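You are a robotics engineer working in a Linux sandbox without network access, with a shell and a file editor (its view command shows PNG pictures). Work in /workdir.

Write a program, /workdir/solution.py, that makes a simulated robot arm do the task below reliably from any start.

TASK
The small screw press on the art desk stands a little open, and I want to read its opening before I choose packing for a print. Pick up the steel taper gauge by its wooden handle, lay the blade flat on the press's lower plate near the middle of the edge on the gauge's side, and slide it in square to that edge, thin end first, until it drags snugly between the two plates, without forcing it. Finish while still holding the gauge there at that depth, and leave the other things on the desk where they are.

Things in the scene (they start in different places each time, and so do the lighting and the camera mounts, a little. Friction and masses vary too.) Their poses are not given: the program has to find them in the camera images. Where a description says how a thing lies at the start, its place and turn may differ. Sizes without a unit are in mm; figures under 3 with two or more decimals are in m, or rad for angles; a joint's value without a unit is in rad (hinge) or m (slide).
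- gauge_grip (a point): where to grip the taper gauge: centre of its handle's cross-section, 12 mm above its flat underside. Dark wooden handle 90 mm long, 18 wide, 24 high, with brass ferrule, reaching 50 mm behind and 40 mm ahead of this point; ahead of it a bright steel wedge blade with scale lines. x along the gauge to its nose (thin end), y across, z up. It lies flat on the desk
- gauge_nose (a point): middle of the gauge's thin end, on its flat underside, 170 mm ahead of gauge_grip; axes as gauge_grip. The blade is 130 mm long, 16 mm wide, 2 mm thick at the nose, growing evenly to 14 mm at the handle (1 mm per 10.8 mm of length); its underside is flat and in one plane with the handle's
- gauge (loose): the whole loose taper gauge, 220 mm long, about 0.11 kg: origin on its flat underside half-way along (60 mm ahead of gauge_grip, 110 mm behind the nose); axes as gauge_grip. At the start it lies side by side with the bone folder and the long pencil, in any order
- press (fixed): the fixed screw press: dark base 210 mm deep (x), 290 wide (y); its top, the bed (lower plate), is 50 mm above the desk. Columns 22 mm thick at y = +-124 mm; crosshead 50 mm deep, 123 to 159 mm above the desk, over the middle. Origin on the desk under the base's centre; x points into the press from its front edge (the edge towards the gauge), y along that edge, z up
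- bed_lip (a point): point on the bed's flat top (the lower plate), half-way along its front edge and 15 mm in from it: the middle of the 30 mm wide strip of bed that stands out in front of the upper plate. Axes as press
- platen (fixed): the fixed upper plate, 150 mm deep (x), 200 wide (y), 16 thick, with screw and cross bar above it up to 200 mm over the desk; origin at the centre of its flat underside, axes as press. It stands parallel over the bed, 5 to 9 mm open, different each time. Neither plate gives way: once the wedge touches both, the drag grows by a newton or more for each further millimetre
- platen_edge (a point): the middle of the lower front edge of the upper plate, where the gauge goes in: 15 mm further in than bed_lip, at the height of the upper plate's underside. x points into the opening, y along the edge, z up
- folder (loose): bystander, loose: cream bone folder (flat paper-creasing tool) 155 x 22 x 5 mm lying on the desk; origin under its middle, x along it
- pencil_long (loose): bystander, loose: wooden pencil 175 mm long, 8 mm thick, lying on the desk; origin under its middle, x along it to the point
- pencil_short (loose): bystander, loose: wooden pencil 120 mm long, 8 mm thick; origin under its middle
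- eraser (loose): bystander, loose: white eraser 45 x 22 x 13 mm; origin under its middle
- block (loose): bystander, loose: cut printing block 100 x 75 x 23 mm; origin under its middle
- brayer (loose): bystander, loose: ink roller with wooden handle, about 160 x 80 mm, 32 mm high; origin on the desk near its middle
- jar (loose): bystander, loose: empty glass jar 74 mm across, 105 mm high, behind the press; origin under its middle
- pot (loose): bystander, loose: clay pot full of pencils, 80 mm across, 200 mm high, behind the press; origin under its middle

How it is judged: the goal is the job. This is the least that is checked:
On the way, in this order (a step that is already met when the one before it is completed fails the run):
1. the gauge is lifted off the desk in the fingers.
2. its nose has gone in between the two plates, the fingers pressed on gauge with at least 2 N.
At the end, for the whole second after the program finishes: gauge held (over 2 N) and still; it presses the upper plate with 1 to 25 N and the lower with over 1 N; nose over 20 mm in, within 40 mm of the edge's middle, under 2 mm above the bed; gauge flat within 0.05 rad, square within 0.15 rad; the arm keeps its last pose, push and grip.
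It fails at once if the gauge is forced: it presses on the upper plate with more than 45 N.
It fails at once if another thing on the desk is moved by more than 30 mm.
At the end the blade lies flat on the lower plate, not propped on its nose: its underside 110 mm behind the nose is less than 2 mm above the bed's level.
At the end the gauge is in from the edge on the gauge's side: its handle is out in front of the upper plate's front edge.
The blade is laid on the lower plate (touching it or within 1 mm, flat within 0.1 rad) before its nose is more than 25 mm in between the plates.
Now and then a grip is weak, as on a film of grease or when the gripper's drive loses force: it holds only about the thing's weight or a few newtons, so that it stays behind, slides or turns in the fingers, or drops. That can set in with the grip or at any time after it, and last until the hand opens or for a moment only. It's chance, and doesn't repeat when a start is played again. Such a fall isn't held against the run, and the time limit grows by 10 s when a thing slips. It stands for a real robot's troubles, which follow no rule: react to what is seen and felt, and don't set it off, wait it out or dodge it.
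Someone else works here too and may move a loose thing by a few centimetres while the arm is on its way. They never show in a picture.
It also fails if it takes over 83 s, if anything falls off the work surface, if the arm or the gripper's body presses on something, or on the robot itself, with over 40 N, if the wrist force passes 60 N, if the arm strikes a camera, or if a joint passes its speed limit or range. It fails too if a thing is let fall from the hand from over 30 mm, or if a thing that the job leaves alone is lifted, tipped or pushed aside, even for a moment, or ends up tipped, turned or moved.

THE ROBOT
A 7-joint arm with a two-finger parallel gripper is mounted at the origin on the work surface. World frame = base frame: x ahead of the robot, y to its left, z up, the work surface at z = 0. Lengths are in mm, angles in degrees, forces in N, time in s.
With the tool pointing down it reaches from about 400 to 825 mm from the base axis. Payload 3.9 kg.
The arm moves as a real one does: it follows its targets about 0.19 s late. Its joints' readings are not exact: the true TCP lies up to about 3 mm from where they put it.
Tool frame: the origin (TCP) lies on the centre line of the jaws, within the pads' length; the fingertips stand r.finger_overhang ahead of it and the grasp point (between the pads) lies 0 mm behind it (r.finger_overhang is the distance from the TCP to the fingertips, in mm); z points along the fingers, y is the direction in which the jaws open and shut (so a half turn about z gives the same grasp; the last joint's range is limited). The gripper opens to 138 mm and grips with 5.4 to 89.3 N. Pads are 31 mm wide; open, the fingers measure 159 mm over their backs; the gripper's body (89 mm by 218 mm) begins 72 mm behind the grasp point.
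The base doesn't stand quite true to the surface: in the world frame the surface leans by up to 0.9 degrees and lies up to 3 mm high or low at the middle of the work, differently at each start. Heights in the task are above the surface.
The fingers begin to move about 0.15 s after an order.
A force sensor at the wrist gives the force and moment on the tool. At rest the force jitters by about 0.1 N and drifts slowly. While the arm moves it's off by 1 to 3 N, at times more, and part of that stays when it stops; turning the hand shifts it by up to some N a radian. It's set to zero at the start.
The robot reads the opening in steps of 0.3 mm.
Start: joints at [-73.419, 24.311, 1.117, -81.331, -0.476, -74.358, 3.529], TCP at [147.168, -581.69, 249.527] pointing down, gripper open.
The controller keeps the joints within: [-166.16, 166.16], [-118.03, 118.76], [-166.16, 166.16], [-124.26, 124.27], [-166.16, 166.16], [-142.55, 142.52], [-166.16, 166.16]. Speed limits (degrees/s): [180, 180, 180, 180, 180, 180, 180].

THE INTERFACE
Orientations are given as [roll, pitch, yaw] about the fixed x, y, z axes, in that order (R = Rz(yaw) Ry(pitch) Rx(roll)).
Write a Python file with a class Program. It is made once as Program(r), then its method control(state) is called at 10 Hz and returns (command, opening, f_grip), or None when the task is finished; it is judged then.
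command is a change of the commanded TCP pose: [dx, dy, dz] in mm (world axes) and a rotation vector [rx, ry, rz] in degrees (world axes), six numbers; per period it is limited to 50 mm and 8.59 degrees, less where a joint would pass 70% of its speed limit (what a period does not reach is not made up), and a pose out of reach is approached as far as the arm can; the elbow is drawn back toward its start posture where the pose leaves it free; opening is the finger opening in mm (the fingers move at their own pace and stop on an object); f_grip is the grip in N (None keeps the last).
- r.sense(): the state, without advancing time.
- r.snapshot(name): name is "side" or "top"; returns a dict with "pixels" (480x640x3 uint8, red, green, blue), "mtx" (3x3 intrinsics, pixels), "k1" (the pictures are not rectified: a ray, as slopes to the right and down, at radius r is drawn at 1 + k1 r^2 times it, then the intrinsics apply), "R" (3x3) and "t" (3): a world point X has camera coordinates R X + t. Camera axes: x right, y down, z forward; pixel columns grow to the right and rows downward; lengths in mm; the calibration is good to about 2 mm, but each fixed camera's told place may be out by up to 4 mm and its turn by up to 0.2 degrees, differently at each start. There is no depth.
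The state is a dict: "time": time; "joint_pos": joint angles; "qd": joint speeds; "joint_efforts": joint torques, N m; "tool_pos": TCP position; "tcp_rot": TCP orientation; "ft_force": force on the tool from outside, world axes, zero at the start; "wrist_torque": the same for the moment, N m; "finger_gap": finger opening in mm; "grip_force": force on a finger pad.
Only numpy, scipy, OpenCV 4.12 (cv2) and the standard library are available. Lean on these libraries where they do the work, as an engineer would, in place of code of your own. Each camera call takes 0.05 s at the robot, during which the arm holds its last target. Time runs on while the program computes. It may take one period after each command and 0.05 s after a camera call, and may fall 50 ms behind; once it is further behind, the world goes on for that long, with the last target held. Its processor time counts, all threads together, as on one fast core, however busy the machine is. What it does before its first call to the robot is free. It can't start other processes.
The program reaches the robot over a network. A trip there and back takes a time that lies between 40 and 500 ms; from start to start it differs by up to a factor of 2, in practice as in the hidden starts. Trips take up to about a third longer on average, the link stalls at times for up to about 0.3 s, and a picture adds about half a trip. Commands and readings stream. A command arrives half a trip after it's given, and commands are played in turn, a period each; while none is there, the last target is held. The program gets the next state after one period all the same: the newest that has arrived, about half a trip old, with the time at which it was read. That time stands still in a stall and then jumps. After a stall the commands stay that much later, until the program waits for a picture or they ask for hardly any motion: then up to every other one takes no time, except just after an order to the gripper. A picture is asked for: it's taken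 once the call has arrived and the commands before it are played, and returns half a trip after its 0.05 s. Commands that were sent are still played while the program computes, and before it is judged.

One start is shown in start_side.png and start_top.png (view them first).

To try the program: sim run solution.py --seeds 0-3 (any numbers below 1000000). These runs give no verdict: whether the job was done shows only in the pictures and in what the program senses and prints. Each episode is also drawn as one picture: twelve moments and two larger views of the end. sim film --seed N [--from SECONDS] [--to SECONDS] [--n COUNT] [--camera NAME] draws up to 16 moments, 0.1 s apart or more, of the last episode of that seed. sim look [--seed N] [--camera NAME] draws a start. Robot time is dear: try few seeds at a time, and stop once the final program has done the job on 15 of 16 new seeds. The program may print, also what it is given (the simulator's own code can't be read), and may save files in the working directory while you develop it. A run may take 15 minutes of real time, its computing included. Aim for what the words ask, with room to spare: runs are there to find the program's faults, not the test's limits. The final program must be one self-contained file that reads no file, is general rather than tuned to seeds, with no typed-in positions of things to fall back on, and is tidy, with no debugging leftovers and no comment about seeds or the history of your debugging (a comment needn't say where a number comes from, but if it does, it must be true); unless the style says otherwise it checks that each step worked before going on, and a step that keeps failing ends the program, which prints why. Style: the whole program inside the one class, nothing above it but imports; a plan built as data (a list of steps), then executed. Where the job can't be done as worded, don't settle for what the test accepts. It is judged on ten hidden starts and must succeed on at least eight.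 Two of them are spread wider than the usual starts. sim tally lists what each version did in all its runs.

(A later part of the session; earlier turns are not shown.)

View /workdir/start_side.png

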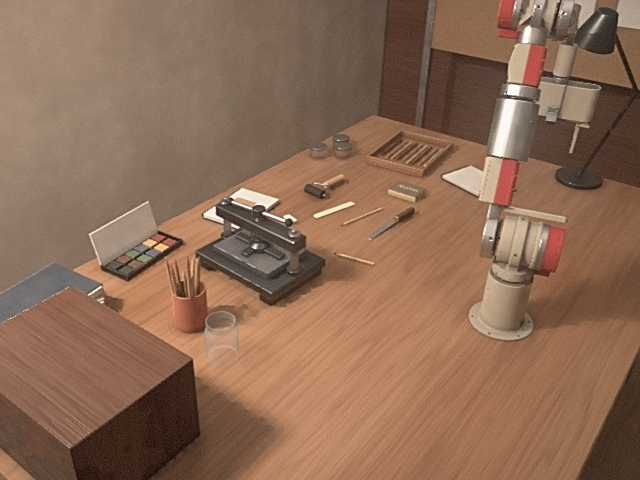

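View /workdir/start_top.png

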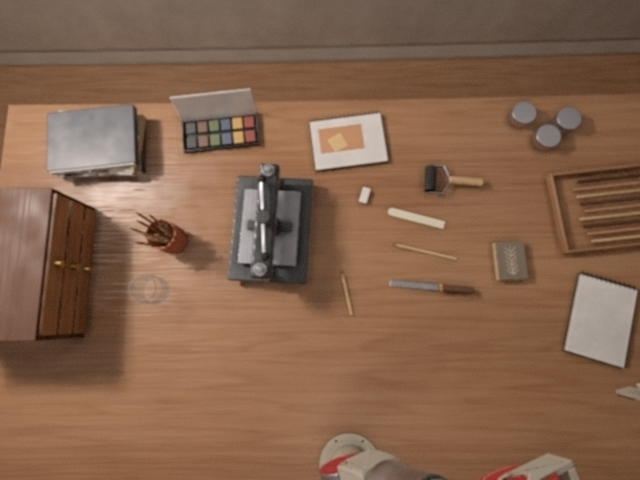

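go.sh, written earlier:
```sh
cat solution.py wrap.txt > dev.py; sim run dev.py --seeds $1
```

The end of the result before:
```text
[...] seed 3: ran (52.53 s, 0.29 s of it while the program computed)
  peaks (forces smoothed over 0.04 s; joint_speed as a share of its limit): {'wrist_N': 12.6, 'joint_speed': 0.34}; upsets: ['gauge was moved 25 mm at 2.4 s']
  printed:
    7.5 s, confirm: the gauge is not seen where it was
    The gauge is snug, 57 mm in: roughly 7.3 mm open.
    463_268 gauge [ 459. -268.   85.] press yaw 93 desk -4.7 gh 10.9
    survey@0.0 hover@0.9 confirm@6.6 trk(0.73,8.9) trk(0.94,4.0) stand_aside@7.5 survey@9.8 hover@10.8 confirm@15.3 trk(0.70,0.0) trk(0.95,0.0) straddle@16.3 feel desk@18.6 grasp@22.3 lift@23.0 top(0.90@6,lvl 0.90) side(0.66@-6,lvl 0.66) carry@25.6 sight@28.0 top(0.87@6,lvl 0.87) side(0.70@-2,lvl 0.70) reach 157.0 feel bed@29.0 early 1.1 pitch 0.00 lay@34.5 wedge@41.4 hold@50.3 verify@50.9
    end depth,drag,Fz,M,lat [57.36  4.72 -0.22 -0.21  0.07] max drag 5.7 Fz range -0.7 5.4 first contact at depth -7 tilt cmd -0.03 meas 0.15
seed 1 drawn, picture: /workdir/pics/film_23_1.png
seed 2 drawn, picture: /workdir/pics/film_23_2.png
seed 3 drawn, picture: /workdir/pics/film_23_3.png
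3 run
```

```bash
cd /workdir; python3 show.py 562_200 3 27 47 | cut -c1-100; echo;  python3 show.py 463_268 3 34 52 | cut -c1-100; python3 show.py 562_200 3 3.5 8.5 | cut -c1-70
```

View /workdir/pics/film_23_3.png

```text
27.02 feel bed z66.8 [ 0.08 -0.03  1.94] tilt 1.77 1.78 [-14.04  -0.07  -0.02   0.02   0.23] 17.6 80
27.32 feel bed z65.6 [ 0.07 -0.03  1.90] tilt 1.77 1.77 [-14.04   0.22  -0.13  -0.04   0.26] 17.6 80
27.62 feel bed z64.4 [0.07 0.00 1.91] tilt 1.77 1.77 [-14.01   0.16   0.20  -0.04   0.30] 17.6 80
27.93 lay    z63.7 [ 0.40 -0.00  1.26] tilt -2.30 1.77 [-14.09   0.03   3.50   0.12   0.13] 17.6 80
28.23 lay    z59.4 [-4.04  5.17 -2.12] tilt -2.30 -0.11 [-13.12  -0.29  -0.25   0.25  -0.78] 17.6 80
28.52 lay    z61.5 [-3.01  4.60  1.46] tilt -2.30 -1.99 [-22.34   1.41   0.93   0.07   0.35] 17.6 80
28.82 lay    z60.6 [-0.90 12.49  1.07] tilt -2.30 -2.37 [-17.62  -1.31  -0.25   0.13  -0.43] 17.6 80
29.12 lay    z59.7 [-0.37 -3.98  0.12] tilt -2.20 -2.39 [-32.84  -0.82  -0.45   0.20  -0.57] 17.6 80
29.43 lay    z59.5 [ 1.15 -2.98  0.01] tilt -1.89 -2.33 [-29.33  -0.32   0.02   0.13   0.21] 17.6 80
29.73 lay    z59.6 [ 2.50 -3.09  0.10] tilt -1.57 -2.12 [-26.86  -0.35   0.07   0.16   0.07] 17.6 80
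30.02 lay    z57.9 [ 2.38 -2.20 -1.66] tilt -1.26 -1.90 [-23.09  -0.29   0.01   0.14  -0.04] 17.6 80
30.32 lay    z58.2 [ 1.11 -3.92 -1.33] tilt -0.95 -1.48 [-21.61  -0.26  -0.12   0.13  -0.14] 17.6 80
30.62 lay    z59.5 [ 1.12 -4.32 -0.05] tilt -0.64 -1.13 [-19.12  -0.08   0.16   0.11  -0.30] 17.6 80
30.93 lay    z59.6 [ 1.10 -4.37  0.07] tilt -0.32 -0.81 [-16.30   0.13  -0.24   0.09  -0.35] 17.6 80
31.23 lay    z59.6 [ 1.05 -4.37  0.04] tilt -0.01 -0.50 [-13.41  -0.22   0.19   0.02  -0.01] 17.6 80
31.52 lay    z59.6 [ 1.07 -4.42  0.09] tilt 0.20 -0.19 [-10.55  -0.12  -0.28   0.09  -0.01] 17.6 80
31.82 lay    z59.8 [ 1.13 -4.59  0.35] tilt 0.20 0.12 [-7.73 -0.13  0.93  0.08  0.44] 17.6 80
32.12 lay    z59.8 [ 0.59 -4.74  0.37] tilt 0.20 0.18 [-4.75  0.38  1.35  0.09  0.02] 17.6 80
32.42 lay    z59.7 [ 0.26 -6.33  0.24] tilt 0.20 0.18 [-3.23  0.03  2.29  0.13  0.17] 17.6 80
32.73 lay    z59.7 [ 0.96 -6.48  0.13] tilt 0.20 0.23 [-0.53  0.45  3.48  0.21  0.09] 17.6 80
33.02 lay    z59.8 [ 1.12 -5.17  0.02] tilt 0.20 0.24 [3.71 0.36 3.68 0.24 0.29] 17.6 80
33.33 lay    z59.8 [ 1.05 -5.11 -0.11] tilt 0.20 0.24 [6.78 0.84 3.86 0.25 0.08] 17.6 80
33.62 lay    z59.9 [ 1.00 -5.19 -0.19] tilt 0.20 0.24 [9.71 0.31 3.13 0.24 0.28] 17.6 80
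33.92 lay    z59.9 [ 0.95 -5.19 -0.21] tilt 0.20 0.23 [12.72  0.34  2.45  0.19  0.40] 17.6 80
34.23 lay    z60.0 [ 0.63 -3.32 -0.19] tilt 0.20 0.21 [16.12  0.44  1.87  0.08  0.58] 17.6 80
34.52 wedge  z60.0 [ 0.51 -2.17 -0.15] tilt 0.20 0.19 [18.73  0.32  1.47  0.10  0.03] 17.6 80
34.83 wedge  z60.1 [ 0.47 -2.13 -0.12] tilt 0.20 0.19 [20.25  0.34  0.79  0.10  0.13] 17.6 80
35.12 wedge  z60.1 [ 0.50 -2.05 -0.06] tilt 0.20 0.19 [21.73  0.04  0.84  0.06 -0.12] 17.6 80
35.42 wedge  z60.2 [ 0.57 -2.14  0.03] tilt 0.20 0.20 [23.13 -0.09  0.75  0.12 -0.12] 17.6 80
35.73 wedge  z60.2 [ 0.58 -2.16  0.03] tilt 0.20 0.20 [24.60  0.05  0.48  0.11  0.31] 17.6 80
36.02 wedge  z60.2 [ 0.62 -2.10  0.05] tilt 0.20 0.19 [26.15 -0.04  0.46  0.14  0.37] 17.6 80
36.33 wedge  z60.2 [ 0.65 -2.07  0.09] tilt 0.20 0.20 [27.68  0.08  0.57  0.10  0.26] 17.6 80
36.62 wedge  z60.2 [ 0.65 -2.09  0.10] tilt 0.20 0.20 [29.16  0.07  0.57  0.08  0.23] 17.6 80
36.92 wedge  z60.2 [ 0.68 -2.00  0.13] tilt 0.20 0.20 [30.70  0.41  0.84  0.06  0.12] 17.6 80
37.23 wedge  z60.2 [ 0.71 -1.87  0.12] tilt 0.20 0.20 [32.25  0.36  1.16  0.07  0.05] 17.6 80
37.52 wedge  z60.1 [ 0.71 -1.90  0.09] tilt 0.20 0.20 [33.73  0.19  1.12  0.11 -0.27] 17.6 80
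37.83 wedge  z60.1 [ 0.72 -1.88  0.06] tilt 0.20 0.20 [35.24  0.25  1.63  0.12 -0.03] 17.6 80
38.12 wedge  z60.1 [ 0.60 -2.44  0.07] tilt 0.20 0.21 [36.22  0.06  1.66  0.14  0.12] 17.6 80
38.42 wedge  z60.1 [ 0.61 -2.31  0.05] tilt 0.20 0.20 [37.81  0.43  1.56  0.11 -0.41] 17.6 80
38.73 wedge  z60.1 [ 0.61 -2.16  0.03] tilt 0.20 0.20 [39.42  0.29  1.96  0.10 -0.09] 17.6 80
39.02 wedge  z60.1 [ 0.59 -2.17  0.01] tilt 0.20 0.19 [40.91  0.11  1.87  0.15 -0.09] 17.6 80
39.33 wedge  z60.2 [ 0.62 -2.40  0.00] tilt 0.20 0.21 [42.18 -0.27  1.64  0.20 -0.15] 17.6 80
39.62 wedge  z60.2 [ 0.58 -2.56  0.03] tilt 0.20 0.22 [43.54  0.25  1.92  0.17 -0.24] 17.6 80
39.92 wedge  z60.2 [ 0.57 -2.49  0.01] tilt 0.20 0.22 [45.11  0.37  1.62  0.16  0.10] 17.6 80
40.23 wedge  z60.2 [ 0.56 -2.25 -0.01] tilt 0.20 0.19 [46.83 -0.23  1.42  0.14  0.01] 17.6 80
40.52 wedge  z60.2 [ 0.58 -2.22  0.00] tilt 0.20 0.19 [48.36 -0.07  1.15  0.17  0.03] 17.6 80
40.83 wedge  z60.2 [ 0.58 -2.14  0.01] tilt 0.20 0.19 [49.94 -0.09  1.50  0.14 -0.29] 17.6 80
41.12 wedge  z60.2 [ 0.60 -2.10 -0.01] tilt 0.20 0.19 [51.47  0.18  1.53  0.18 -0.58] 17.6 80
41.42 wedge  z60.3 [ 0.64 -2.32  0.03] tilt 0.20 0.21 [52.75  0.05  1.66  0.15 -0.08] 17.6 80
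41.73 wedge  z60.2 [ 0.53 -2.38 -0.00] tilt 0.20 0.20 [54.21 -0.15  1.57  0.16  0.22] 17.6 80
42.02 wedge  z60.3 [ 0.56 -2.36  0.01] tilt 0.20 0.20 [55.72 -0.07  1.31  0.17 -0.00] 17.6 80
42.33 wedge  z60.3 [ 0.58 -2.30 -0.01] tilt 0.20 0.20 [57.28  0.12  1.35  0.15 -0.16] 17.6 80
42.62 wedge  z60.3 [ 0.58 -2.21  0.00] tilt 0.20 0.20 [58.87  0.02  1.14  0.15  0.02] 17.6 80
42.92 wedge  z60.3 [ 0.61 -2.17  0.04] tilt 0.20 0.20 [60.38  0.33  0.80  0.09  0.42] 17.6 80
43.23 wedge  z60.3 [ 0.60 -2.36  0.08] tilt 0.20 0.20 [61.68 -0.18  0.86  0.10  0.55] 17.6 80
43.52 wedge  z60.3 [ 0.56 -2.43  0.05] tilt 0.20 0.20 [63.12 -0.08  1.02  0.12  0.16] 17.6 80
43.83 wedge  z60.3 [ 0.62 -2.33  0.10] tilt 0.20 0.20 [64.67  0.36  0.97  0.08 -0.45] 17.6 80
44.12 wedge  z60.3 [ 0.62 -2.24  0.10] tilt 0.20 0.20 [66.21  0.40  1.39  0.08 -0.11] 17.6 80
44.42 wedge  z60.3 [ 0.63 -2.18  0.06] tilt 0.20 0.20 [67.74  0.21  1.48  0.10  0.20] 17.6 80
44.73 wedge  z60.3 [ 0.67 -2.34  0.10] tilt 0.20 0.22 [69.00  0.67  1.09  0.10 -0.09] 17.6 80
45.02 wedge  z60.4 [ 0.57 -2.73  0.14] tilt 0.20 0.25 [69.74  1.95  1.26  0.07 -0.24] 17.6 80
45.33 wedge  z60.4 [ 0.61 -2.83  0.20] tilt 0.20 0.34 [70.21  3.31  1.29  0.09 -0.12] 17.6 80
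45.62 wedge  z60.5 [ 0.69 -2.67  0.22] tilt 0.20 0.43 [70.34  4.09  1.08 -0.10 -0.13] 17.6 80
45.92 hold   z60.5 [ 0.71 -2.66  0.23] tilt 0.20 0.39 [70.35  4.04  0.69 -0.16 -0.29] 17.6 80
46.23 hold   z60.5 [ 0.64 -2.68  0.24] tilt 0.20 0.37 [70.35  3.86  0.58 -0.11 -0.21] 17.6 80
46.52 verify z60.5 [ 0.40 -2.62  0.24] tilt 0.20 0.36 [70.46  5.04  0.83 -0.06  0.22] 17.6 80

34.07 feel bed z64.2 [ 0.96 -0.50  2.74] tilt 1.97 2.01 [-14.54   0.03  -0.15  -0.01  -0.04] 17.6 80
34.37 feel bed z63.1 [ 0.99 -0.49  2.77] tilt 1.97 2.01 [-14.53  -0.04   0.29  -0.02  -0.02] 17.6 80
34.67 lay    z62.3 [ 1.51 -0.56  1.97] tilt -2.53 1.99 [-14.62   0.10   3.97   0.08  -0.11] 17.6 80
34.97 lay    z60.1 [0.15 3.80 0.97] tilt -2.53 0.91 [-15.27  -0.47   0.57   0.17  -0.61] 17.6 80
35.27 lay    z57.1 [-1.63  5.60 -0.21] tilt -2.53 -2.00 [-21.83   2.19  -0.70   0.03   0.07] 17.6 80
35.57 lay    z57.7 [-1.70 11.90  0.97] tilt -2.53 -2.51 [-18.04  -2.26   0.45   0.17   0.03] 17.6 80
35.87 lay    z57.7 [-0.66 -0.66  0.94] tilt -2.42 -2.55 [-29.67   0.40  -0.30   0.16  -0.03] 17.6 80
36.17 lay    z58.3 [ 1.11 -3.42  1.54] tilt -2.11 -2.55 [-29.63   0.00  -0.01   0.08   0.27] 17.6 80
36.47 lay    z58.6 [ 1.57 -4.70  1.88] tilt -1.80 -2.44 [-28.06   0.41   0.27   0.12   0.55] 17.6 80
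36.77 lay    z57.7 [ 1.49 -5.26  0.95] tilt -1.49 -2.05 [-25.74   0.30   0.03   0.11   0.13] 17.6 80
37.07 lay    z57.6 [ 1.74 -5.47  0.82] tilt -1.17 -1.71 [-23.08   0.44   0.11   0.08  -0.02] 17.6 80
37.37 lay    z57.7 [ 2.01 -5.51  0.92] tilt -0.86 -1.39 [-20.26   0.29   0.80   0.11  -0.38] 17.6 80
37.67 lay    z57.8 [ 2.20 -5.52  1.03] tilt -0.55 -1.07 [-17.40   0.54   0.19   0.10  -0.32] 17.6 80
37.97 lay    z57.8 [ 2.36 -5.45  1.09] tilt -0.24 -0.77 [-14.47   0.07  -0.03   0.05   0.17] 17.6 80
38.27 lay    z57.9 [ 2.44 -5.49  1.17] tilt -0.03 -0.45 [-11.59   0.63   0.20   0.02   0.28] 17.6 80
38.57 lay    z57.4 [ 1.32 -5.75  0.77] tilt -0.03 -0.13 [-8.80  0.63  0.36 -0.01 -0.10] 17.6 80
38.87 lay    z57.5 [ 1.32 -5.95  0.83] tilt -0.03 -0.00 [-6.00  0.83  1.83  0.06  0.28] 17.6 80
39.17 lay    z57.4 [ 1.51 -7.57  0.65] tilt -0.03 0.00 [-4.63  0.44  2.82  0.12  0.25] 17.6 80
39.47 lay    z57.3 [ 1.40 -6.45  0.49] tilt -0.03 0.02 [-0.51  0.46  2.88  0.17  0.08] 17.6 80
39.77 lay    z57.3 [ 1.28 -6.02  0.33] tilt -0.03 0.02 [2.93 1.02 3.85 0.18 0.53] 17.6 80
40.07 lay    z57.4 [ 1.17 -6.07  0.21] tilt -0.03 0.01 [5.88 1.01 3.64 0.15 0.47] 17.6 80
40.37 lay    z57.4 [ 0.64 -6.23  0.06] tilt -0.03 0.02 [8.75 1.11 3.61 0.11 0.67] 17.6 80
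40.67 lay    z57.4 [ 0.23 -6.46 -0.05] tilt -0.03 0.04 [11.54  1.45  4.21  0.08  0.30] 17.6 80
40.97 lay    z57.4 [-0.21 -5.08 -0.11] tilt -0.03 0.05 [14.44  1.14  4.44  0.19  0.09] 17.6 80
41.27 lay    z57.5 [-0.29 -3.97 -0.05] tilt -0.03 0.05 [17.05  1.38  3.43  0.13  0.04] 17.6 80
41.57 wedge  z57.9 [ 0.52 -3.41  0.25] tilt -0.03 0.03 [18.93  0.11  0.55  0.03 -0.01] 17.6 80
41.87 wedge  z58.0 [ 0.95 -2.76  0.46] tilt -0.03 0.01 [20.92  0.35  0.11  0.00 -0.14] 17.6 80
42.17 wedge  z58.2 [ 1.00 -2.75  0.64] tilt -0.03 0.01 [22.29  0.38  0.01  0.01  0.04] 17.6 80
42.47 wedge  z57.9 [ 0.86 -2.80  0.41] tilt -0.03 0.01 [23.61  0.28 -0.15  0.00  0.30] 17.6 80
42.77 wedge  z58.0 [ 0.82 -2.91  0.48] tilt -0.03 0.01 [24.99  0.10  0.10  0.04 -0.19] 17.6 80
43.07 wedge  z58.3 [ 1.64 -2.81  0.90] tilt -0.03 0.00 [26.54  0.20 -0.37  0.01  0.10] 17.6 80
43.37 wedge  z58.3 [ 1.43 -2.83  0.93] tilt -0.03 0.00 [27.98  0.15  0.13  0.04  0.49] 17.6 80
43.67 wedge  z57.9 [ 1.10 -2.90  0.54] tilt -0.03 0.01 [29.37  0.65  0.42  0.04  0.32] 17.6 80
43.97 wedge  z57.9 [ 1.03 -2.89  0.57] tilt -0.03 0.01 [30.80  0.55  0.70  0.02  0.24] 17.6 80
44.27 wedge  z57.8 [ 0.77 -3.04  0.54] tilt -0.03 0.02 [32.12  0.22  1.18  0.06  0.27] 17.6 80
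44.57 wedge  z57.9 [ 1.21 -2.94  0.65] tilt -0.03 0.01 [33.70 -0.03  0.46  0.09  0.58] 17.6 80
44.87 wedge  z57.9 [ 1.04 -3.00  0.61] tilt -0.03 0.01 [35.10  0.35  0.81  0.04  0.23] 17.6 80
45.17 wedge  z57.8 [ 0.88 -2.89  0.57] tilt -0.03 -0.00 [36.62  0.46  0.75  0.03  0.73] 17.6 80
45.47 wedge  z57.9 [ 1.18 -2.82  0.65] tilt -0.03 -0.01 [38.14  0.16  0.77  0.04  0.25] 17.6 80
45.77 wedge  z57.9 [ 1.16 -2.88  0.65] tilt -0.03 -0.01 [39.51  0.45  0.93  0.04  0.13] 17.6 80
46.07 wedge  z57.9 [ 1.11 -2.93  0.66] tilt -0.03 -0.01 [40.94  0.22  1.12  0.07  0.23] 17.6 80
46.37 wedge  z57.9 [ 1.09 -2.98  0.65] tilt -0.03 -0.01 [42.34  0.25  1.52  0.07  0.14] 17.6 80
46.67 wedge  z57.8 [ 1.11 -2.93  0.59] tilt -0.03 -0.00 [43.75  0.66  1.51  0.04  0.11] 17.6 80
46.97 wedge  z57.8 [ 1.06 -2.89  0.60] tilt -0.03 -0.00 [45.17  0.90  1.79  0.05 -0.03] 17.6 80
47.27 wedge  z57.8 [ 1.04 -2.91  0.56] tilt -0.03 -0.00 [46.51  0.77  2.13  0.04 -0.00] 17.6 80
47.57 wedge  z57.8 [ 1.05 -2.94  0.55] tilt -0.03 -0.00 [47.85  0.99  1.57  0.04  0.24] 17.6 80
47.87 wedge  z57.9 [ 1.05 -2.89  0.56] tilt -0.03 -0.00 [49.20  0.69  1.90  0.01 -0.03] 17.6 80
48.17 wedge  z57.9 [ 1.02 -2.95  0.53] tilt -0.03 -0.00 [50.52  0.65  1.84  0.05  0.33] 17.6 80
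48.47 wedge  z57.9 [ 1.02 -3.08  0.53] tilt -0.03 -0.00 [51.84  0.12  1.88  0.10 -0.02] 17.6 80
48.77 wedge  z57.9 [ 1.02 -3.23  0.54] tilt -0.03 -0.00 [53.18  0.37  1.62  0.12  0.39] 17.6 80
49.07 wedge  z58.0 [ 1.06 -3.41  0.57] tilt -0.03 0.02 [54.50  0.40  1.43  0.09  0.08] 17.6 80
49.37 wedge  z58.0 [ 1.05 -3.48  0.58] tilt -0.03 0.03 [55.81  0.88  1.55  0.06  0.26] 17.6 80
49.67 wedge  z58.0 [ 1.06 -3.63  0.59] tilt -0.03 0.07 [56.65  2.69  1.37  0.04  0.20] 17.6 80
49.97 wedge  z58.1 [ 1.20 -3.22  0.67] tilt -0.03 0.18 [57.20  4.11  0.95 -0.09  0.04] 17.6 80
50.27 hold   z58.2 [ 1.30 -3.19  0.78] tilt -0.03 0.26 [57.24  4.57  0.74 -0.25  0.21] 17.6 80
50.57 hold   z58.1 [ 0.87 -3.11  0.72] tilt -0.03 0.17 [57.33  4.49 -0.05 -0.23  0.20] 17.6 80
50.87 verify z58.1 [ 0.72 -3.10  0.70] tilt -0.03 0.15 [57.35  4.47 -0.53 -0.21  0.10] 17.6 80
3.68 hover  z141.9 [-43.67 -35.83  11.89] tilt -0.00 -0.38 [-0.92  1.7
3.98 hover  z134.1 [-10.42  -3.31  36.57] tilt -0.00 -0.14 [-0.71  2.4
4.28 hover  z120.8 [-3.81 -1.03 55.77] tilt -0.00 -0.33 [-2.19  2.21  
4.58 hover  z80.1 [-2.53 -2.15 15.13] tilt -0.00 -0.14 [ 0.24  1.04 -0
4.88 hover  z66.3 [-2.93 -3.12  1.26] tilt -0.00 -0.08 [-0.30  1.52  0
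5.18 hover  z63.8 [-5.05  0.52 -1.20] tilt -0.00 -0.17 [-0.39  2.00  0
5.48 hover  z64.8 [-3.16  0.50 -0.24] tilt -0.00 -0.09 [-0.63  1.81  0
5.78 hover  z65.3 [-2.26  0.19  0.26] tilt -0.00 -0.05 [-0.64  1.69  0
6.08 hover  z65.4 [-1.55  0.08  0.27] tilt -0.01 -0.04 [-0.74  1.59  0
6.38 hover  z65.4 [-0.46  0.93  0.39] tilt -0.00 0.10 [-1.14  1.66 -0.
6.68 hover  z64.9 [ 1.59  5.34 -0.08] tilt -0.00 0.23 [-0.68  1.77  0.
6.98 hover  z65.0 [0.97 3.97 0.02] tilt -0.00 0.05 [-0.28  1.89  0.05 
7.28 hover  z65.1 [ 0.03 -0.37  0.05] tilt -0.00 0.01 [-0.53  1.17 -0.
7.58 hover  z65.0 [-0.44 -2.68  0.03] tilt -0.00 0.01 [-0.90  1.68  0.
7.88 hover  z65.0 [-0.22 -1.52  0.03] tilt -0.00 0.01 [-0.37  1.92 -0.
8.18 hover  z65.1 [0.13 0.14 0.05] tilt -0.00 0.01 [-0.16  1.55  0.23
```

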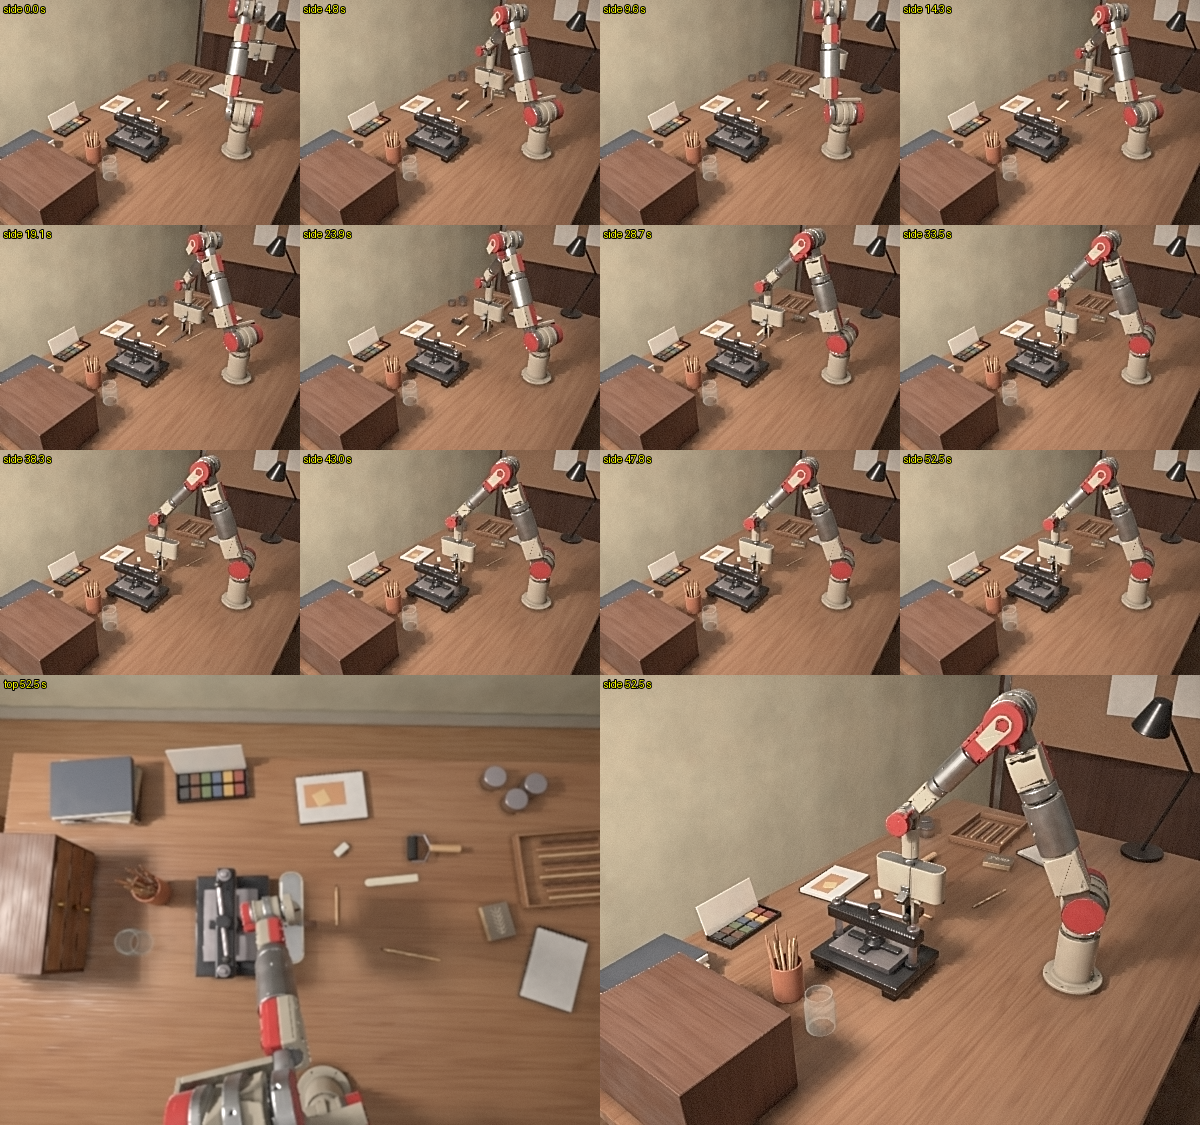

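```bash
cd /workdir; cat > ed.py <<'E'
s=open('solution.py').read()
def rep(a,b):
    global s
    assert s.count(a)==1,a
    s=s.replace(a,b); open('solution.py','w').write(s)
def block(a,b,new):
    global s
    i=s.index(a); j=s.index(b,i); s=s[:i]+new+s[j:]; open('solution.py','w').write(s)
E
python3 - <<'E'
from ed import *
block('''            rot = Rotation.from_euler("xyz", self.state["tcp_rot"], degrees=True)
            miss''','''            goal = self.target''','''            rot = Rotation.from_euler("xyz", self.state["tcp_rot"], degrees=True)
            miss = np.r_[self.state["tool_pos"] - self.sent_pos,
                         (rot * self.sent_rot.inv()).as_rotvec(degrees=True)]
            if np.all(np.abs(miss) < [3.5, 3.5, 2, 0.5, 0.5, 1.5]):
                return
''')
block('    def feel_bed(self):','    def lay_blade','''    def feel_bed(self):
        """Touches the bed's lip with the nose, to find the pose in which the blade lies flat."""
        self.zero = self.wrench(4)
        over_lip = self.press_pose(-self.PLATEN_EDGE - 14, self.PROBE_TILT)
        yield from self.move(over_lip, speed=70)
        yield from self.settle()
        self.require(self.drag() < 3, "the nose ran into the press")
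        offset = self.state["tool_pos"][2] - self.target[2]
        level = self.desk_z + self.BED_HEIGHT + self.grip_height
        expected = level + self.nose_reach * np.radians(self.PROBE_TILT)
        self.zero = self.wrench(2)
        touch = yield from self.creep(expected + 7, 9, lambda load: self.pitch_moment(load) < -0.16)
        if touch is None:
            touch = yield from self.creep(expected - 14, 4, lambda load: self.pitch_moment(load) < -0.08)
        self.require(touch is not None, "the nose did not find the bed")
        self.require(touch - expected < 15, "the nose landed too high")
        self.zero = np.mean(list(self.wrenches)[-8:-2], axis=0)
        pitch = self.facing * (self.state["tcp_rot"][1] - self.grip_tilt)
        pitch += self.estimate_pitch(touch - level - self.nose_reach * np.radians(pitch))
        height = touch - offset - self.nose_reach * np.radians(pitch)
        self.flat_pose = np.r_[over_lip[:2], height, over_lip[3], over_lip[4] - self.facing * pitch]

''')
E
sed -i 's/np.round(X\[-5:\].mean(0),2)/" ".join("%.2f"%v for v in X[-5:].mean(0))/' wrap.txt; sh go.sh 4-11
```

```text
seed 4: ran (58.27 s, 0.28 s of it while the program computed)
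  peaks (forces smoothed over 0.04 s; joint_speed as a share of its limit): {'wrist_N': 18.77, 'joint_speed': 0.31}
  printed:
    16.4 s, carry: the grip is only 9.0 N
    The gauge is snug, 72 mm in: roughly 8.7 mm open.
    511_271 gauge [482. -98.  10.] press yaw 78 desk 4.0 gh 10.9
    survey@0.0 hover@0.9 confirm@6.8 trk(0.17,19.8) trk(0.59,0.0) straddle@7.7 feel desk@10.0 grasp@11.8 lift@12.5 top(0.55@60,lvl 0.42) side(0.80@16,lvl 0.66) carry@15.1 set_down@16.4 release@22.2 feel desk@22.9 grasp@23.8 lift@24.5 top(0.56@-10,lvl 0.53) side(0.67@0,lvl 0.67) carry@27.1 sight@30.5 top(0.63@-4,lvl 0.63) side(0.68@2,lvl 0.68) reach 165.0 feel bed@31.5 early 0.2 pitch 0.03 lay@36.9 wedge@43.6 hold@56.0 verify@56.6
    end depth,drag,Fz,M,lat 72.10 5.08 -0.75 -0.49 0.95 max drag 5.1 Fz range -0.8 4.7 first contact at depth -5 tilt cmd -0.05 meas 0.11
seed 5: ran (45.99 s, 0.33 s of it while the program computed)
  peaks (forces smoothed over 0.04 s; joint_speed as a share of its limit): {'wrist_N': 11.79, 'joint_speed': 0.38}
  printed:
    The gauge is snug, 56 mm in: roughly 7.1 mm open.
    471_237 gauge [ 516. -151.  261.] press yaw 84 desk -3.7 gh 11.0
    survey@0.0 hover@0.7 confirm@7.5 trk(0.40,1.4) trk(0.89,0.0) straddle@8.2 feel desk@10.5 grasp@13.8 lift@14.5 top(0.61@-10,lvl 0.61) side(0.92@-4,lvl 0.92) carry@16.8 sight@22.8 top(0.66@12,lvl 0.64) side(0.76@0,lvl 0.76) reach 168.5 feel bed@23.5 early 5.1 pitch 1.14 lay@27.6 wedge@34.3 hold@43.8 verify@44.4
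    end depth,drag,Fz,M,lat 55.67 6.16 1.17 -0.54 0.90 max drag 6.3 Fz range -0.7 4.3 first contact at depth -7 tilt cmd -1.20 meas -0.87
seed 6: ran (44.24 s, 0.33 s of it while the program computed)
  peaks (forces smoothed over 0.04 s; joint_speed as a share of its limit): {'wrist_N': 10.91, 'joint_speed': 0.22}
  printed:
    The gauge is snug, 65 mm in: roughly 8.0 mm open.
    560_196 gauge [ 480. -296.    8.] press yaw 87 desk 2.2 gh 10.9
    survey@0.0 hover@0.7 confirm@7.1 trk(0.73,0.0) trk(0.92,0.0) straddle@7.8 feel desk@10.1 grasp@12.2 lift@12.9 top(0.95@2,lvl 0.95) side(0.52@0,lvl 0.52) carry@15.2 sight@18.7 top(1.00@4,lvl 1.00) side(0.79@6,lvl 0.78) reach 162.0 feel bed@19.5 early 1.4 pitch 0.20 lay@25.2 wedge@31.9 hold@42.1 verify@42.7
    end depth,drag,Fz,M,lat 64.83 5.56 -2.55 -0.85 -0.19 max drag 5.7 Fz range -2.7 4.1 first contact at depth -4 tilt cmd 0.04 meas 0.35
seed 7: ran (39.45 s, 0.31 s of it while the program computed)
  peaks (forces smoothed over 0.04 s; joint_speed as a share of its limit): {'wrist_N': 12.24, 'joint_speed': 0.31}
  printed:
    The gauge is snug, 40 mm in: roughly 5.7 mm open.
    460_296 gauge [ 548. -329.   86.] press yaw 82 desk -3.0 gh 11.0
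    survey@0.0 hover@0.9 confirm@6.6 trk(0.75,0.0) trk(0.94,0.0) straddle@7.6 feel desk@9.9 grasp@13.3 lift@14.0 top(0.89@2,lvl 0.89) side(0.54@0,lvl 0.54) carry@16.6 sight@19.6 top(0.53@-4,lvl 0.53) side(0.65@-2,lvl 0.65) reach 157.0 feel bed@20.6 early 4.0 pitch -0.01 lay@25.1 wedge@31.9 hold@37.2 verify@37.8
    end depth,drag,Fz,M,lat 39.67 5.65 2.70 -0.32 0.76 max drag 5.7 Fz range -0.6 6.8 first contact at depth -6 tilt cmd 0.04 meas 0.40
seed 8: ran (63.8 s, 0.41 s of it while the program computed)
  peaks (forces smoothed over 0.04 s; joint_speed as a share of its limit): {'wrist_N': 15.66, 'joint_speed': 0.32}; upsets: ['gauge was moved 16 mm at 2.8 s']
  printed:
    7.6 s, confirm: the gauge is not seen where it was
    26.5 s, carry: the grip is only 18.1 N
    The gauge is snug, 55 mm in: roughly 7.1 mm open.
    592_150 gauge [ 590. -170.   67.] press yaw 98 desk 0.4 gh 10.3
    survey@0.0 hover@0.8 confirm@6.8 trk(0.55,13.6) trk(0.85,4.1) stand_aside@7.6 survey@10.1 hover@11.1 confirm@16.0 trk(0.26,15.0) trk(0.89,0.0) straddle@16.9 feel desk@19.2 grasp@21.8 lift@22.5 top(0.66@2,lvl 0.66) side(0.43@0,lvl 0.43) carry@25.1 set_down@26.5 release@32.8 feel desk@33.5 grasp@33.9 lift@34.6 top(1.00@-10,lvl 1.00) side(0.46@2,lvl 0.46) carry@37.2 sight@39.3 top(1.00@-10,lvl 1.00) side(0.60@0,lvl 0.60) reach 161.0 feel bed@40.3 early -0.0 pitch -0.00 lay@46.3 wedge@53.0 hold@61.6 verify@62.2
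    end depth,drag,Fz,M,lat 55.16 4.63 -0.41 -0.46 -0.21 max drag 5.2 Fz range -0.7 4.0 first contact at depth -7 tilt cmd 0.07 meas 0.39
seed 9: ran (58.07 s, 0.54 s of it while the program computed)
  peaks (forces smoothed over 0.04 s; joint_speed as a share of its limit): {'wrist_N': 13.32, 'joint_speed': 0.31}; upsets: ['gauge was moved 22 mm at 3.5 s']
  printed:
    8.0 s, confirm: the gauge is not seen where it was
    The gauge is snug, 75 mm in: roughly 8.9 mm open.
    515_131 gauge [ 608. -188.   88.] press yaw 98 desk 0.3 gh 10.7
    survey@0.0 hover@0.9 confirm@7.0 trk(0.70,7.6) trk(0.78,6.3) stand_aside@8.0 survey@10.9 hover@12.0 confirm@17.2 trk(0.75,1.0) trk(0.93,0.0) straddle@18.3 feel desk@20.6 grasp@23.5 lift@24.2 top(0.85@8,lvl 0.85) side(0.73@6,lvl 0.65) carry@26.9 sight@28.8 top(0.88@18,lvl 0.87) side(0.68@-2,lvl 0.68) reach 160.0 feel bed@29.9 early 0.4 pitch 0.01 lay@36.3 wedge@43.2 hold@55.8 verify@56.4
    end depth,drag,Fz,M,lat 74.65 4.76 -2.33 -0.59 -0.59 max drag 5.0 Fz range -2.7 5.6 first contact at depth -8 tilt cmd -0.01 meas 0.21
seed 10: ran (43.49 s, 0.28 s of it while the program computed)
  peaks (forces smoothed over 0.04 s; joint_speed as a share of its limit): {'wrist_N': 14.09, 'joint_speed': 0.34}
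  printed:
    The gauge is snug, 66 mm in: roughly 8.0 mm open.
    578_171 gauge [ 519. -260.   85.] press yaw 80 desk 0.4 gh 10.7
    survey@0.0 hover@1.0 confirm@6.2 trk(0.67,0.0) trk(0.88,0.0) straddle@7.3 feel desk@9.6 grasp@12.3 lift@13.0 top(0.92@14,lvl 0.90) side(0.56@0,lvl 0.56) carry@16.1 sight@18.1 top(0.95@50,lvl 0.89) side(0.66@2,lvl 0.66) reach 157.0 feel bed@19.2 early 3.6 pitch 0.00 lay@23.8 wedge@30.6 hold@41.2 verify@41.8
    end depth,drag,Fz,M,lat 65.52 5.50 -0.33 -0.63 1.11 max drag 5.7 Fz range -0.9 8.2 first contact at depth -11 tilt cmd -0.09 meas 0.21
seed 11: ran (40.91 s, 0.33 s of it while the program computed)
  peaks (forces smoothed over 0.04 s; joint_speed as a share of its limit): {'wrist_N': 13.12, 'joint_speed': 0.31}
  printed:
    The gauge is snug, 42 mm in: roughly 5.9 mm open.
    497_180 gauge [ 539. -189.  126.] press yaw 77 desk -1.6 gh 10.9
    survey@0.0 hover@0.8 confirm@6.9 trk(0.69,0.0) trk(0.93,0.0) straddle@7.8 feel desk@10.1 grasp@13.1 lift@13.8 top(0.97@14,lvl 0.97) side(0.72@-4,lvl 0.72) carry@16.9 sight@19.4 top(1.00@8,lvl 0.99) side(0.66@0,lvl 0.66) reach 152.0 feel bed@20.3 early 2.6 pitch 0.20 lay@26.3 wedge@33.0 hold@38.7 verify@39.3
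    end depth,drag,Fz,M,lat 42.19 6.66 3.93 0.52 -0.15 max drag 7.0 Fz range -1.3 5.4 first contact at depth -1 tilt cmd -0.08 meas 0.04
seed 4 drawn, picture: /workdir/pics/film_31_4.png
seed 5 drawn, picture: /workdir/pics/film_31_5.png
seed 6 drawn, picture: /workdir/pics/film_31_6.png
seed 7 drawn, picture: /workdir/pics/film_31_7.png
seed 8 drawn, picture: /workdir/pics/film_31_8.png
seed 9 drawn, picture: /workdir/pics/film_31_9.png
seed 10 drawn, picture: /workdir/pics/film_31_10.png
seed 11 drawn, picture: /workdir/pics/film_31_11.png
8 run
```

```bash
cd /workdir; cat > tl.py <<'E'
import pickle,glob,cv2,numpy as np
from solution import Program
np.set_printoptions(precision=2,suppress=True,linewidth=220,floatmode='fixed')
ims=[]
P=np.arange(-24,41,4.);print(' '*26,P/100)
for f in sorted(glob.glob('log/[0-9]*.pkl')):
    log,pics=pickle.load(open(f,'rb')); p=Program(None)
    for i,(tag,c,a) in enumerate(pics):
        v={n:p.add_channels(x) for n,x in c.items()}
        if tag=='survey': sv=v
        if tag=='confirm': p.gauge=a['gauge']; p.bare_desk={n:p.without_gauge(x) for n,x in sv.items()}
        if tag in('lift','sight'):
            for k in a: setattr(p,k,a[k])
            e={n:p.blade_evidence(n,v[n],P) for n in v}
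            print(f[4:11],'%-5s %4d'%(tag,p.heading()%360),'sum ',(e['top']+e['side']))
            if '511_271' in f or '592_150' in f:
              u=p.project(v['side'],a['state']['tool_pos']).astype(int)
              ims.append(cv2.resize(c['side']['pixels'][u[1]-50:u[1]+50,u[0]-75:u[0]+75,::-1],None,fx=4,fy=4,interpolation=cv2.INTER_CUBIC))
cv2.imwrite('m.png',np.vstack([np.hstack(ims[:3]),np.hstack(ims[3:6])]))
E
python3 tl.py; python3 show.py 511_271 3 12 25 | cut -c1-140;python3 tl.py >/dev/null
```

View /workdir/m.png

```text
                           [-0.24 -0.20 -0.16 -0.12 -0.08 -0.04  0.00  0.04  0.08  0.12  0.16  0.20  0.24  0.28  0.32  0.36  0.40]
460_296 lift    85 sum  [0.76 0.87 1.01 1.22 1.30 1.39 1.41 1.36 1.30 1.23 1.09 0.99 0.94 0.91 0.90 0.88 0.85]
460_296 sight   82 sum  [0.52 0.57 0.69 0.86 1.08 1.18 1.17 1.08 0.98 0.84 0.75 0.68 0.62 0.55 0.48 0.40 0.38]
463_268 lift    85 sum  [0.86 1.00 1.10 1.23 1.50 1.52 1.51 1.49 1.42 1.31 1.17 1.14 1.12 1.07 1.07 1.04 1.01]
463_268 sight   92 sum  [0.93 1.06 1.18 1.34 1.48 1.55 1.51 1.50 1.44 1.41 1.32 1.27 1.20 1.10 1.02 1.00 0.96]
471_237 lift   261 sum  [0.79 0.80 0.77 0.96 1.32 1.54 1.44 1.24 1.18 1.15 1.00 0.88 0.73 0.58 0.46 0.40 0.38]
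471_237 sight   83 sum  [0.78 0.81 0.89 0.97 1.16 1.30 1.39 1.34 1.29 1.21 1.12 1.06 0.98 0.91 0.83 0.76 0.71]
497_180 lift   125 sum  [1.53 1.59 1.61 1.63 1.67 1.68 1.68 1.65 1.59 1.54 1.49 1.46 1.44 1.42 1.39 1.38 1.37]
497_180 sight   76 sum  [1.03 1.08 1.16 1.23 1.44 1.60 1.64 1.59 1.52 1.41 1.29 1.29 1.23 1.18 1.16 1.18 1.17]
511_271 lift   309 sum  [0.61 0.64 0.70 0.75 0.80 0.91 1.01 1.05 1.01 1.09 1.14 1.04 0.61 0.84 1.14 1.09 0.93]
511_271 lift    10 sum  [0.65 0.65 0.67 0.64 0.64 0.90 1.18 1.10 0.94 0.84 0.75 0.67 0.53 0.49 0.40 0.36 0.31]
511_271 sight   77 sum  [0.68 0.70 0.70 0.75 0.97 1.21 1.30 1.27 1.16 1.04 0.96 0.98 0.93 0.81 0.70 0.71 0.64]
515_131 lift    87 sum  [0.80 0.86 0.87 1.03 1.11 1.20 1.20 1.50 1.52 1.46 1.46 1.40 1.40 1.34 1.19 1.08 0.87]
515_131 sight   97 sum  [0.99 1.03 1.05 1.28 1.45 1.53 1.54 1.51 1.55 1.48 1.42 1.32 1.19 1.17 1.16 1.05 1.00]
560_196 lift     8 sum  [0.62 0.78 0.93 1.08 1.31 1.42 1.47 1.36 1.28 1.13 1.00 0.84 0.71 0.59 0.50 0.43 0.37]
560_196 sight   86 sum  [1.05 1.07 1.22 1.44 1.61 1.73 1.76 1.77 1.76 1.68 1.44 1.22 1.18 1.14 1.11 1.07 1.05]
562_200 lift   237 sum  [0.22 0.24 0.36 0.55 0.81 1.33 1.34 1.30 1.20 1.07 0.93 0.86 0.70 0.59 0.55 0.51 0.45]
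562_200 sight  102 sum  [0.81 0.78 0.95 1.04 1.33 1.36 1.36 1.36 1.26 1.27 1.18 1.16 1.12 1.16 1.11 1.11 1.07]
578_171 lift    85 sum  [0.86 0.92 0.96 0.99 1.11 1.36 1.45 1.42 1.37 1.31 1.22 1.17 1.13 1.11 1.08 1.03 1.02]
578_171 sight   79 sum  [0.82 0.84 0.85 0.89 1.12 1.44 1.52 1.54 1.51 1.39 1.35 1.32 1.30 1.28 1.31 1.24 1.14]
583_278 lift   250 sum  [0.63 0.66 0.68 0.68 0.75 0.83 0.96 0.92 0.80 0.71 0.69 0.64 0.57 0.42 0.26 0.24 0.21]
583_278 sight   78 sum  [0.73 0.87 1.04 1.19 1.39 1.40 1.42 1.41 1.28 1.09 1.02 0.95 0.85 0.81 0.72 0.70 0.62]
592_150 lift   355 sum  [0.64 0.65 0.73 0.84 1.01 1.07 1.08 1.09 0.93 0.85 0.78 0.75 0.71 0.63 0.60 0.61 0.55]
592_150 lift    67 sum  [0.99 1.07 1.19 1.29 1.38 1.44 1.45 1.44 1.39 1.34 1.28 1.24 1.22 1.21 1.10 0.99 0.86]
592_150 sight   98 sum  [1.04 1.13 1.24 1.43 1.54 1.57 1.60 1.56 1.48 1.44 1.38 1.31 1.30 1.26 1.23 1.19 1.16]
12.23 grasp  z15.2 [-0.02  0.06 -4.12] tilt 0.00 -0.03 [ 0.65  0.91 11.51 -0.24  0.08 -0.00] 46.1 6
12.53 lift   z15.1 [-3.66 -2.13 -5.74] tilt 0.00 0.22 [-0.18 -1.35  6.70 -0.33  0.08 -0.04] 17.6 82
12.84 lift   z15.1 [ -3.67  -2.12 -23.26] tilt 0.00 0.20 [-0.14 -1.78  4.73 -0.41  0.12 -0.06] 17.6 81
13.14 lift   z21.7 [ -2.89   4.76 -37.63] tilt 0.00 0.53 [-0.06  1.03 -2.11  0.07  0.01 -0.01] 17.6 80
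13.43 lift   z42.6 [ -0.12   2.19 -22.47] tilt 0.00 0.12 [ 0.34  1.36 -1.36  0.01  0.00 -0.01] 17.6 80
13.74 lift   z61.3 [ 0.05  0.14 -3.79] tilt 0.00 -0.00 [-0.15 -0.01 -1.16  0.01 -0.01 -0.00] 17.6 80
14.03 lift   z64.8 [-0.20 -0.16 -0.30] tilt 0.00 0.03 [ 0.12  0.38 -1.24  0.01 -0.00 -0.00] 17.6 80
15.22 carry  z65.2 [ 0.84 -2.09 -0.27] tilt 0.00 -0.01 [ 0.17  0.20 -1.41  0.01 -0.01 -0.01] 17.6 80
15.53 carry  z65.2 [  4.78 -11.38  -2.00] tilt 0.02 -0.01 [ 0.23  0.01 -1.34  0.00 -0.00 -0.01] 17.6 80
15.82 carry  z68.3 [ 12.81 -26.25  -1.67] tilt 0.05 -0.38 [-0.48 -0.86 -1.75 -0.10  0.01 -0.00] 17.6 80
16.12 carry  z70.2 [ 17.16 -33.86  -3.27] tilt 0.08 -0.45 [ 0.51 -0.00 -2.23  0.02  0.00 -0.01] 17.6 80
16.42 set_down z73.1 [ 14.48 -31.97  -2.83] tilt 0.09 -0.45 [ 0.14  0.65 -0.97 -0.00 -0.00  0.01] 17.9 9
16.72 set_down z76.8 [ -9.91 -12.36   0.80] tilt 0.01 -0.33 [ 1.21 -0.28 -2.88  0.01 -0.01  0.01] 17.6 80
17.02 set_down z78.4 [-12.75   0.93   6.84] tilt 0.00 -0.32 [ 1.36  0.40 -1.41  0.04 -0.02  0.01] 17.6 80
17.32 set_down z77.1 [ 0.31  0.43 22.60] tilt 0.00 -0.42 [ 1.28  0.69 -0.38  0.02 -0.09  0.00] 17.9 20
17.62 set_down z68.4 [-1.40 -0.94 30.85] tilt 0.00 0.28 [-0.41 -0.00 -0.74  0.04  0.08  0.01] 17.9 20
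17.92 set_down z52.3 [ 4.51 -0.69 19.22] tilt 0.00 -0.49 [ 0.64  0.72 -1.29  0.03 -0.03  0.02] 17.9 20
18.22 set_down z36.7 [-0.45  0.04  3.55] tilt 0.00 0.14 [ 0.82 -0.27 -2.01  0.01 -0.02  0.01] 17.9 20
18.52 set_down z33.3 [-0.47  0.08  0.15] tilt 0.00 0.06 [ 0.72 -0.13 -1.36  0.01 -0.02  0.02] 17.9 20
18.82 set_down z32.5 [-1.84  0.25 -0.64] tilt 0.00 0.17 [ 0.41  0.35 -1.42  0.02 -0.02  0.01] 17.9 20
19.12 set_down z32.0 [-2.65  0.33 -1.07] tilt 0.00 0.23 [ 0.22  0.16 -1.76  0.02 -0.01  0.01] 17.9 20
19.43 set_down z33.0 [-0.25  0.05 -0.13] tilt 0.00 0.01 [ 0.34  0.27 -1.35  0.02 -0.02  0.00] 17.9 20
19.73 set_down z33.1 [ 0.23 -0.05  0.73] tilt 0.00 -0.04 [-0.16 -0.07 -0.03  0.00 -0.00 -0.00] 17.9 20
20.02 set_down z33.2 [ 0.18 -0.03  2.85] tilt 0.00 -0.03 [ 0.09  0.09 -0.15  0.01  0.00  0.00] 17.9 20
20.32 set_down z32.0 [-0.58  0.11  3.79] tilt 0.00 0.11 [ 0.08 -0.39  0.03 -0.00 -0.01  0.00] 17.9 20
20.62 set_down z30.1 [ 1.73 -0.26  3.96] tilt 0.00 -0.28 [-0.33 -0.21  1.30  0.03 -0.12  0.01] 17.9 20
20.93 set_down z28.2 [ 1.30 -0.05  4.14] tilt 0.00 -0.18 [ 0.22 -0.28  2.27  0.07 -0.51 -0.00] 17.9 20
21.23 set_down z26.0 [ 0.85 -0.11  4.08] tilt 0.00 -0.08 [ 0.27 -0.01  2.59  0.06 -0.49 -0.01] 17.9 20
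21.52 set_down z23.9 [ 0.56 -0.25  4.10] tilt 0.00 -0.03 [-0.71  0.06  2.53  0.05 -0.31 -0.01] 17.9 20
21.82 set_down z21.9 [ 0.70 -1.12  4.17] tilt 0.00 -0.06 [-0.79  0.32  2.78  0.13 -0.26  0.07] 17.9 20
22.12 set_down z20.0 [ 1.13 -0.89  4.35] tilt 0.00 -0.10 [-0.68  0.17  2.63  0.06 -0.26  0.02] 17.9 20
22.42 release z19.4 [ 1.30 -0.82  3.77] tilt 0.00 -0.08 [-1.11  0.63 14.88  0.07 -0.15  0.00] 17.9 20
22.72 release z16.0 [ 0.67 -0.04  0.37] tilt 0.00 -0.02 [ 0.15 -0.02 -0.77  0.03 -0.04  0.00] 30.7 0
23.02 feel desk z15.8 [ 0.00 -0.06  1.17] tilt 0.00 0.08 [ 0.44  0.14  0.93 -0.00 -0.03 -0.01] 40.0 0
23.32 feel desk z15.6 [-0.27  0.03  2.46] tilt 0.00 0.02 [-0.24 -0.10  1.25  0.00  0.01  0.01] 40.0 0
23.62 feel desk z15.0 [-0.28  0.02 -2.35] tilt 0.00 0.05 [-1.04  0.43  9.22 -0.06  0.15 -0.00] 40.0 4
23.93 grasp  z14.9 [-0.31  0.04 -4.08] tilt 0.00 0.06 [-2.37  0.66 16.30 -0.13  0.44 -0.01] 40.0 8
24.22 grasp  z14.9 [-0.33  0.07 -4.07] tilt 0.00 0.06 [-0.23 -0.08 12.03 -0.17 -0.04  0.01] 40.0 5
24.52 lift   z14.9 [-0.18 -1.56 -5.63] tilt 0.00 -0.03 [ 0.84 -0.15  9.91 -0.05 -0.17 -0.01] 17.6 82
24.82 lift   z14.9 [ -0.19  -1.50 -23.21] tilt 0.00 -0.05 [ 1.86 -0.53  8.11 -0.12 -0.31 -0.00] 17.6 82
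```

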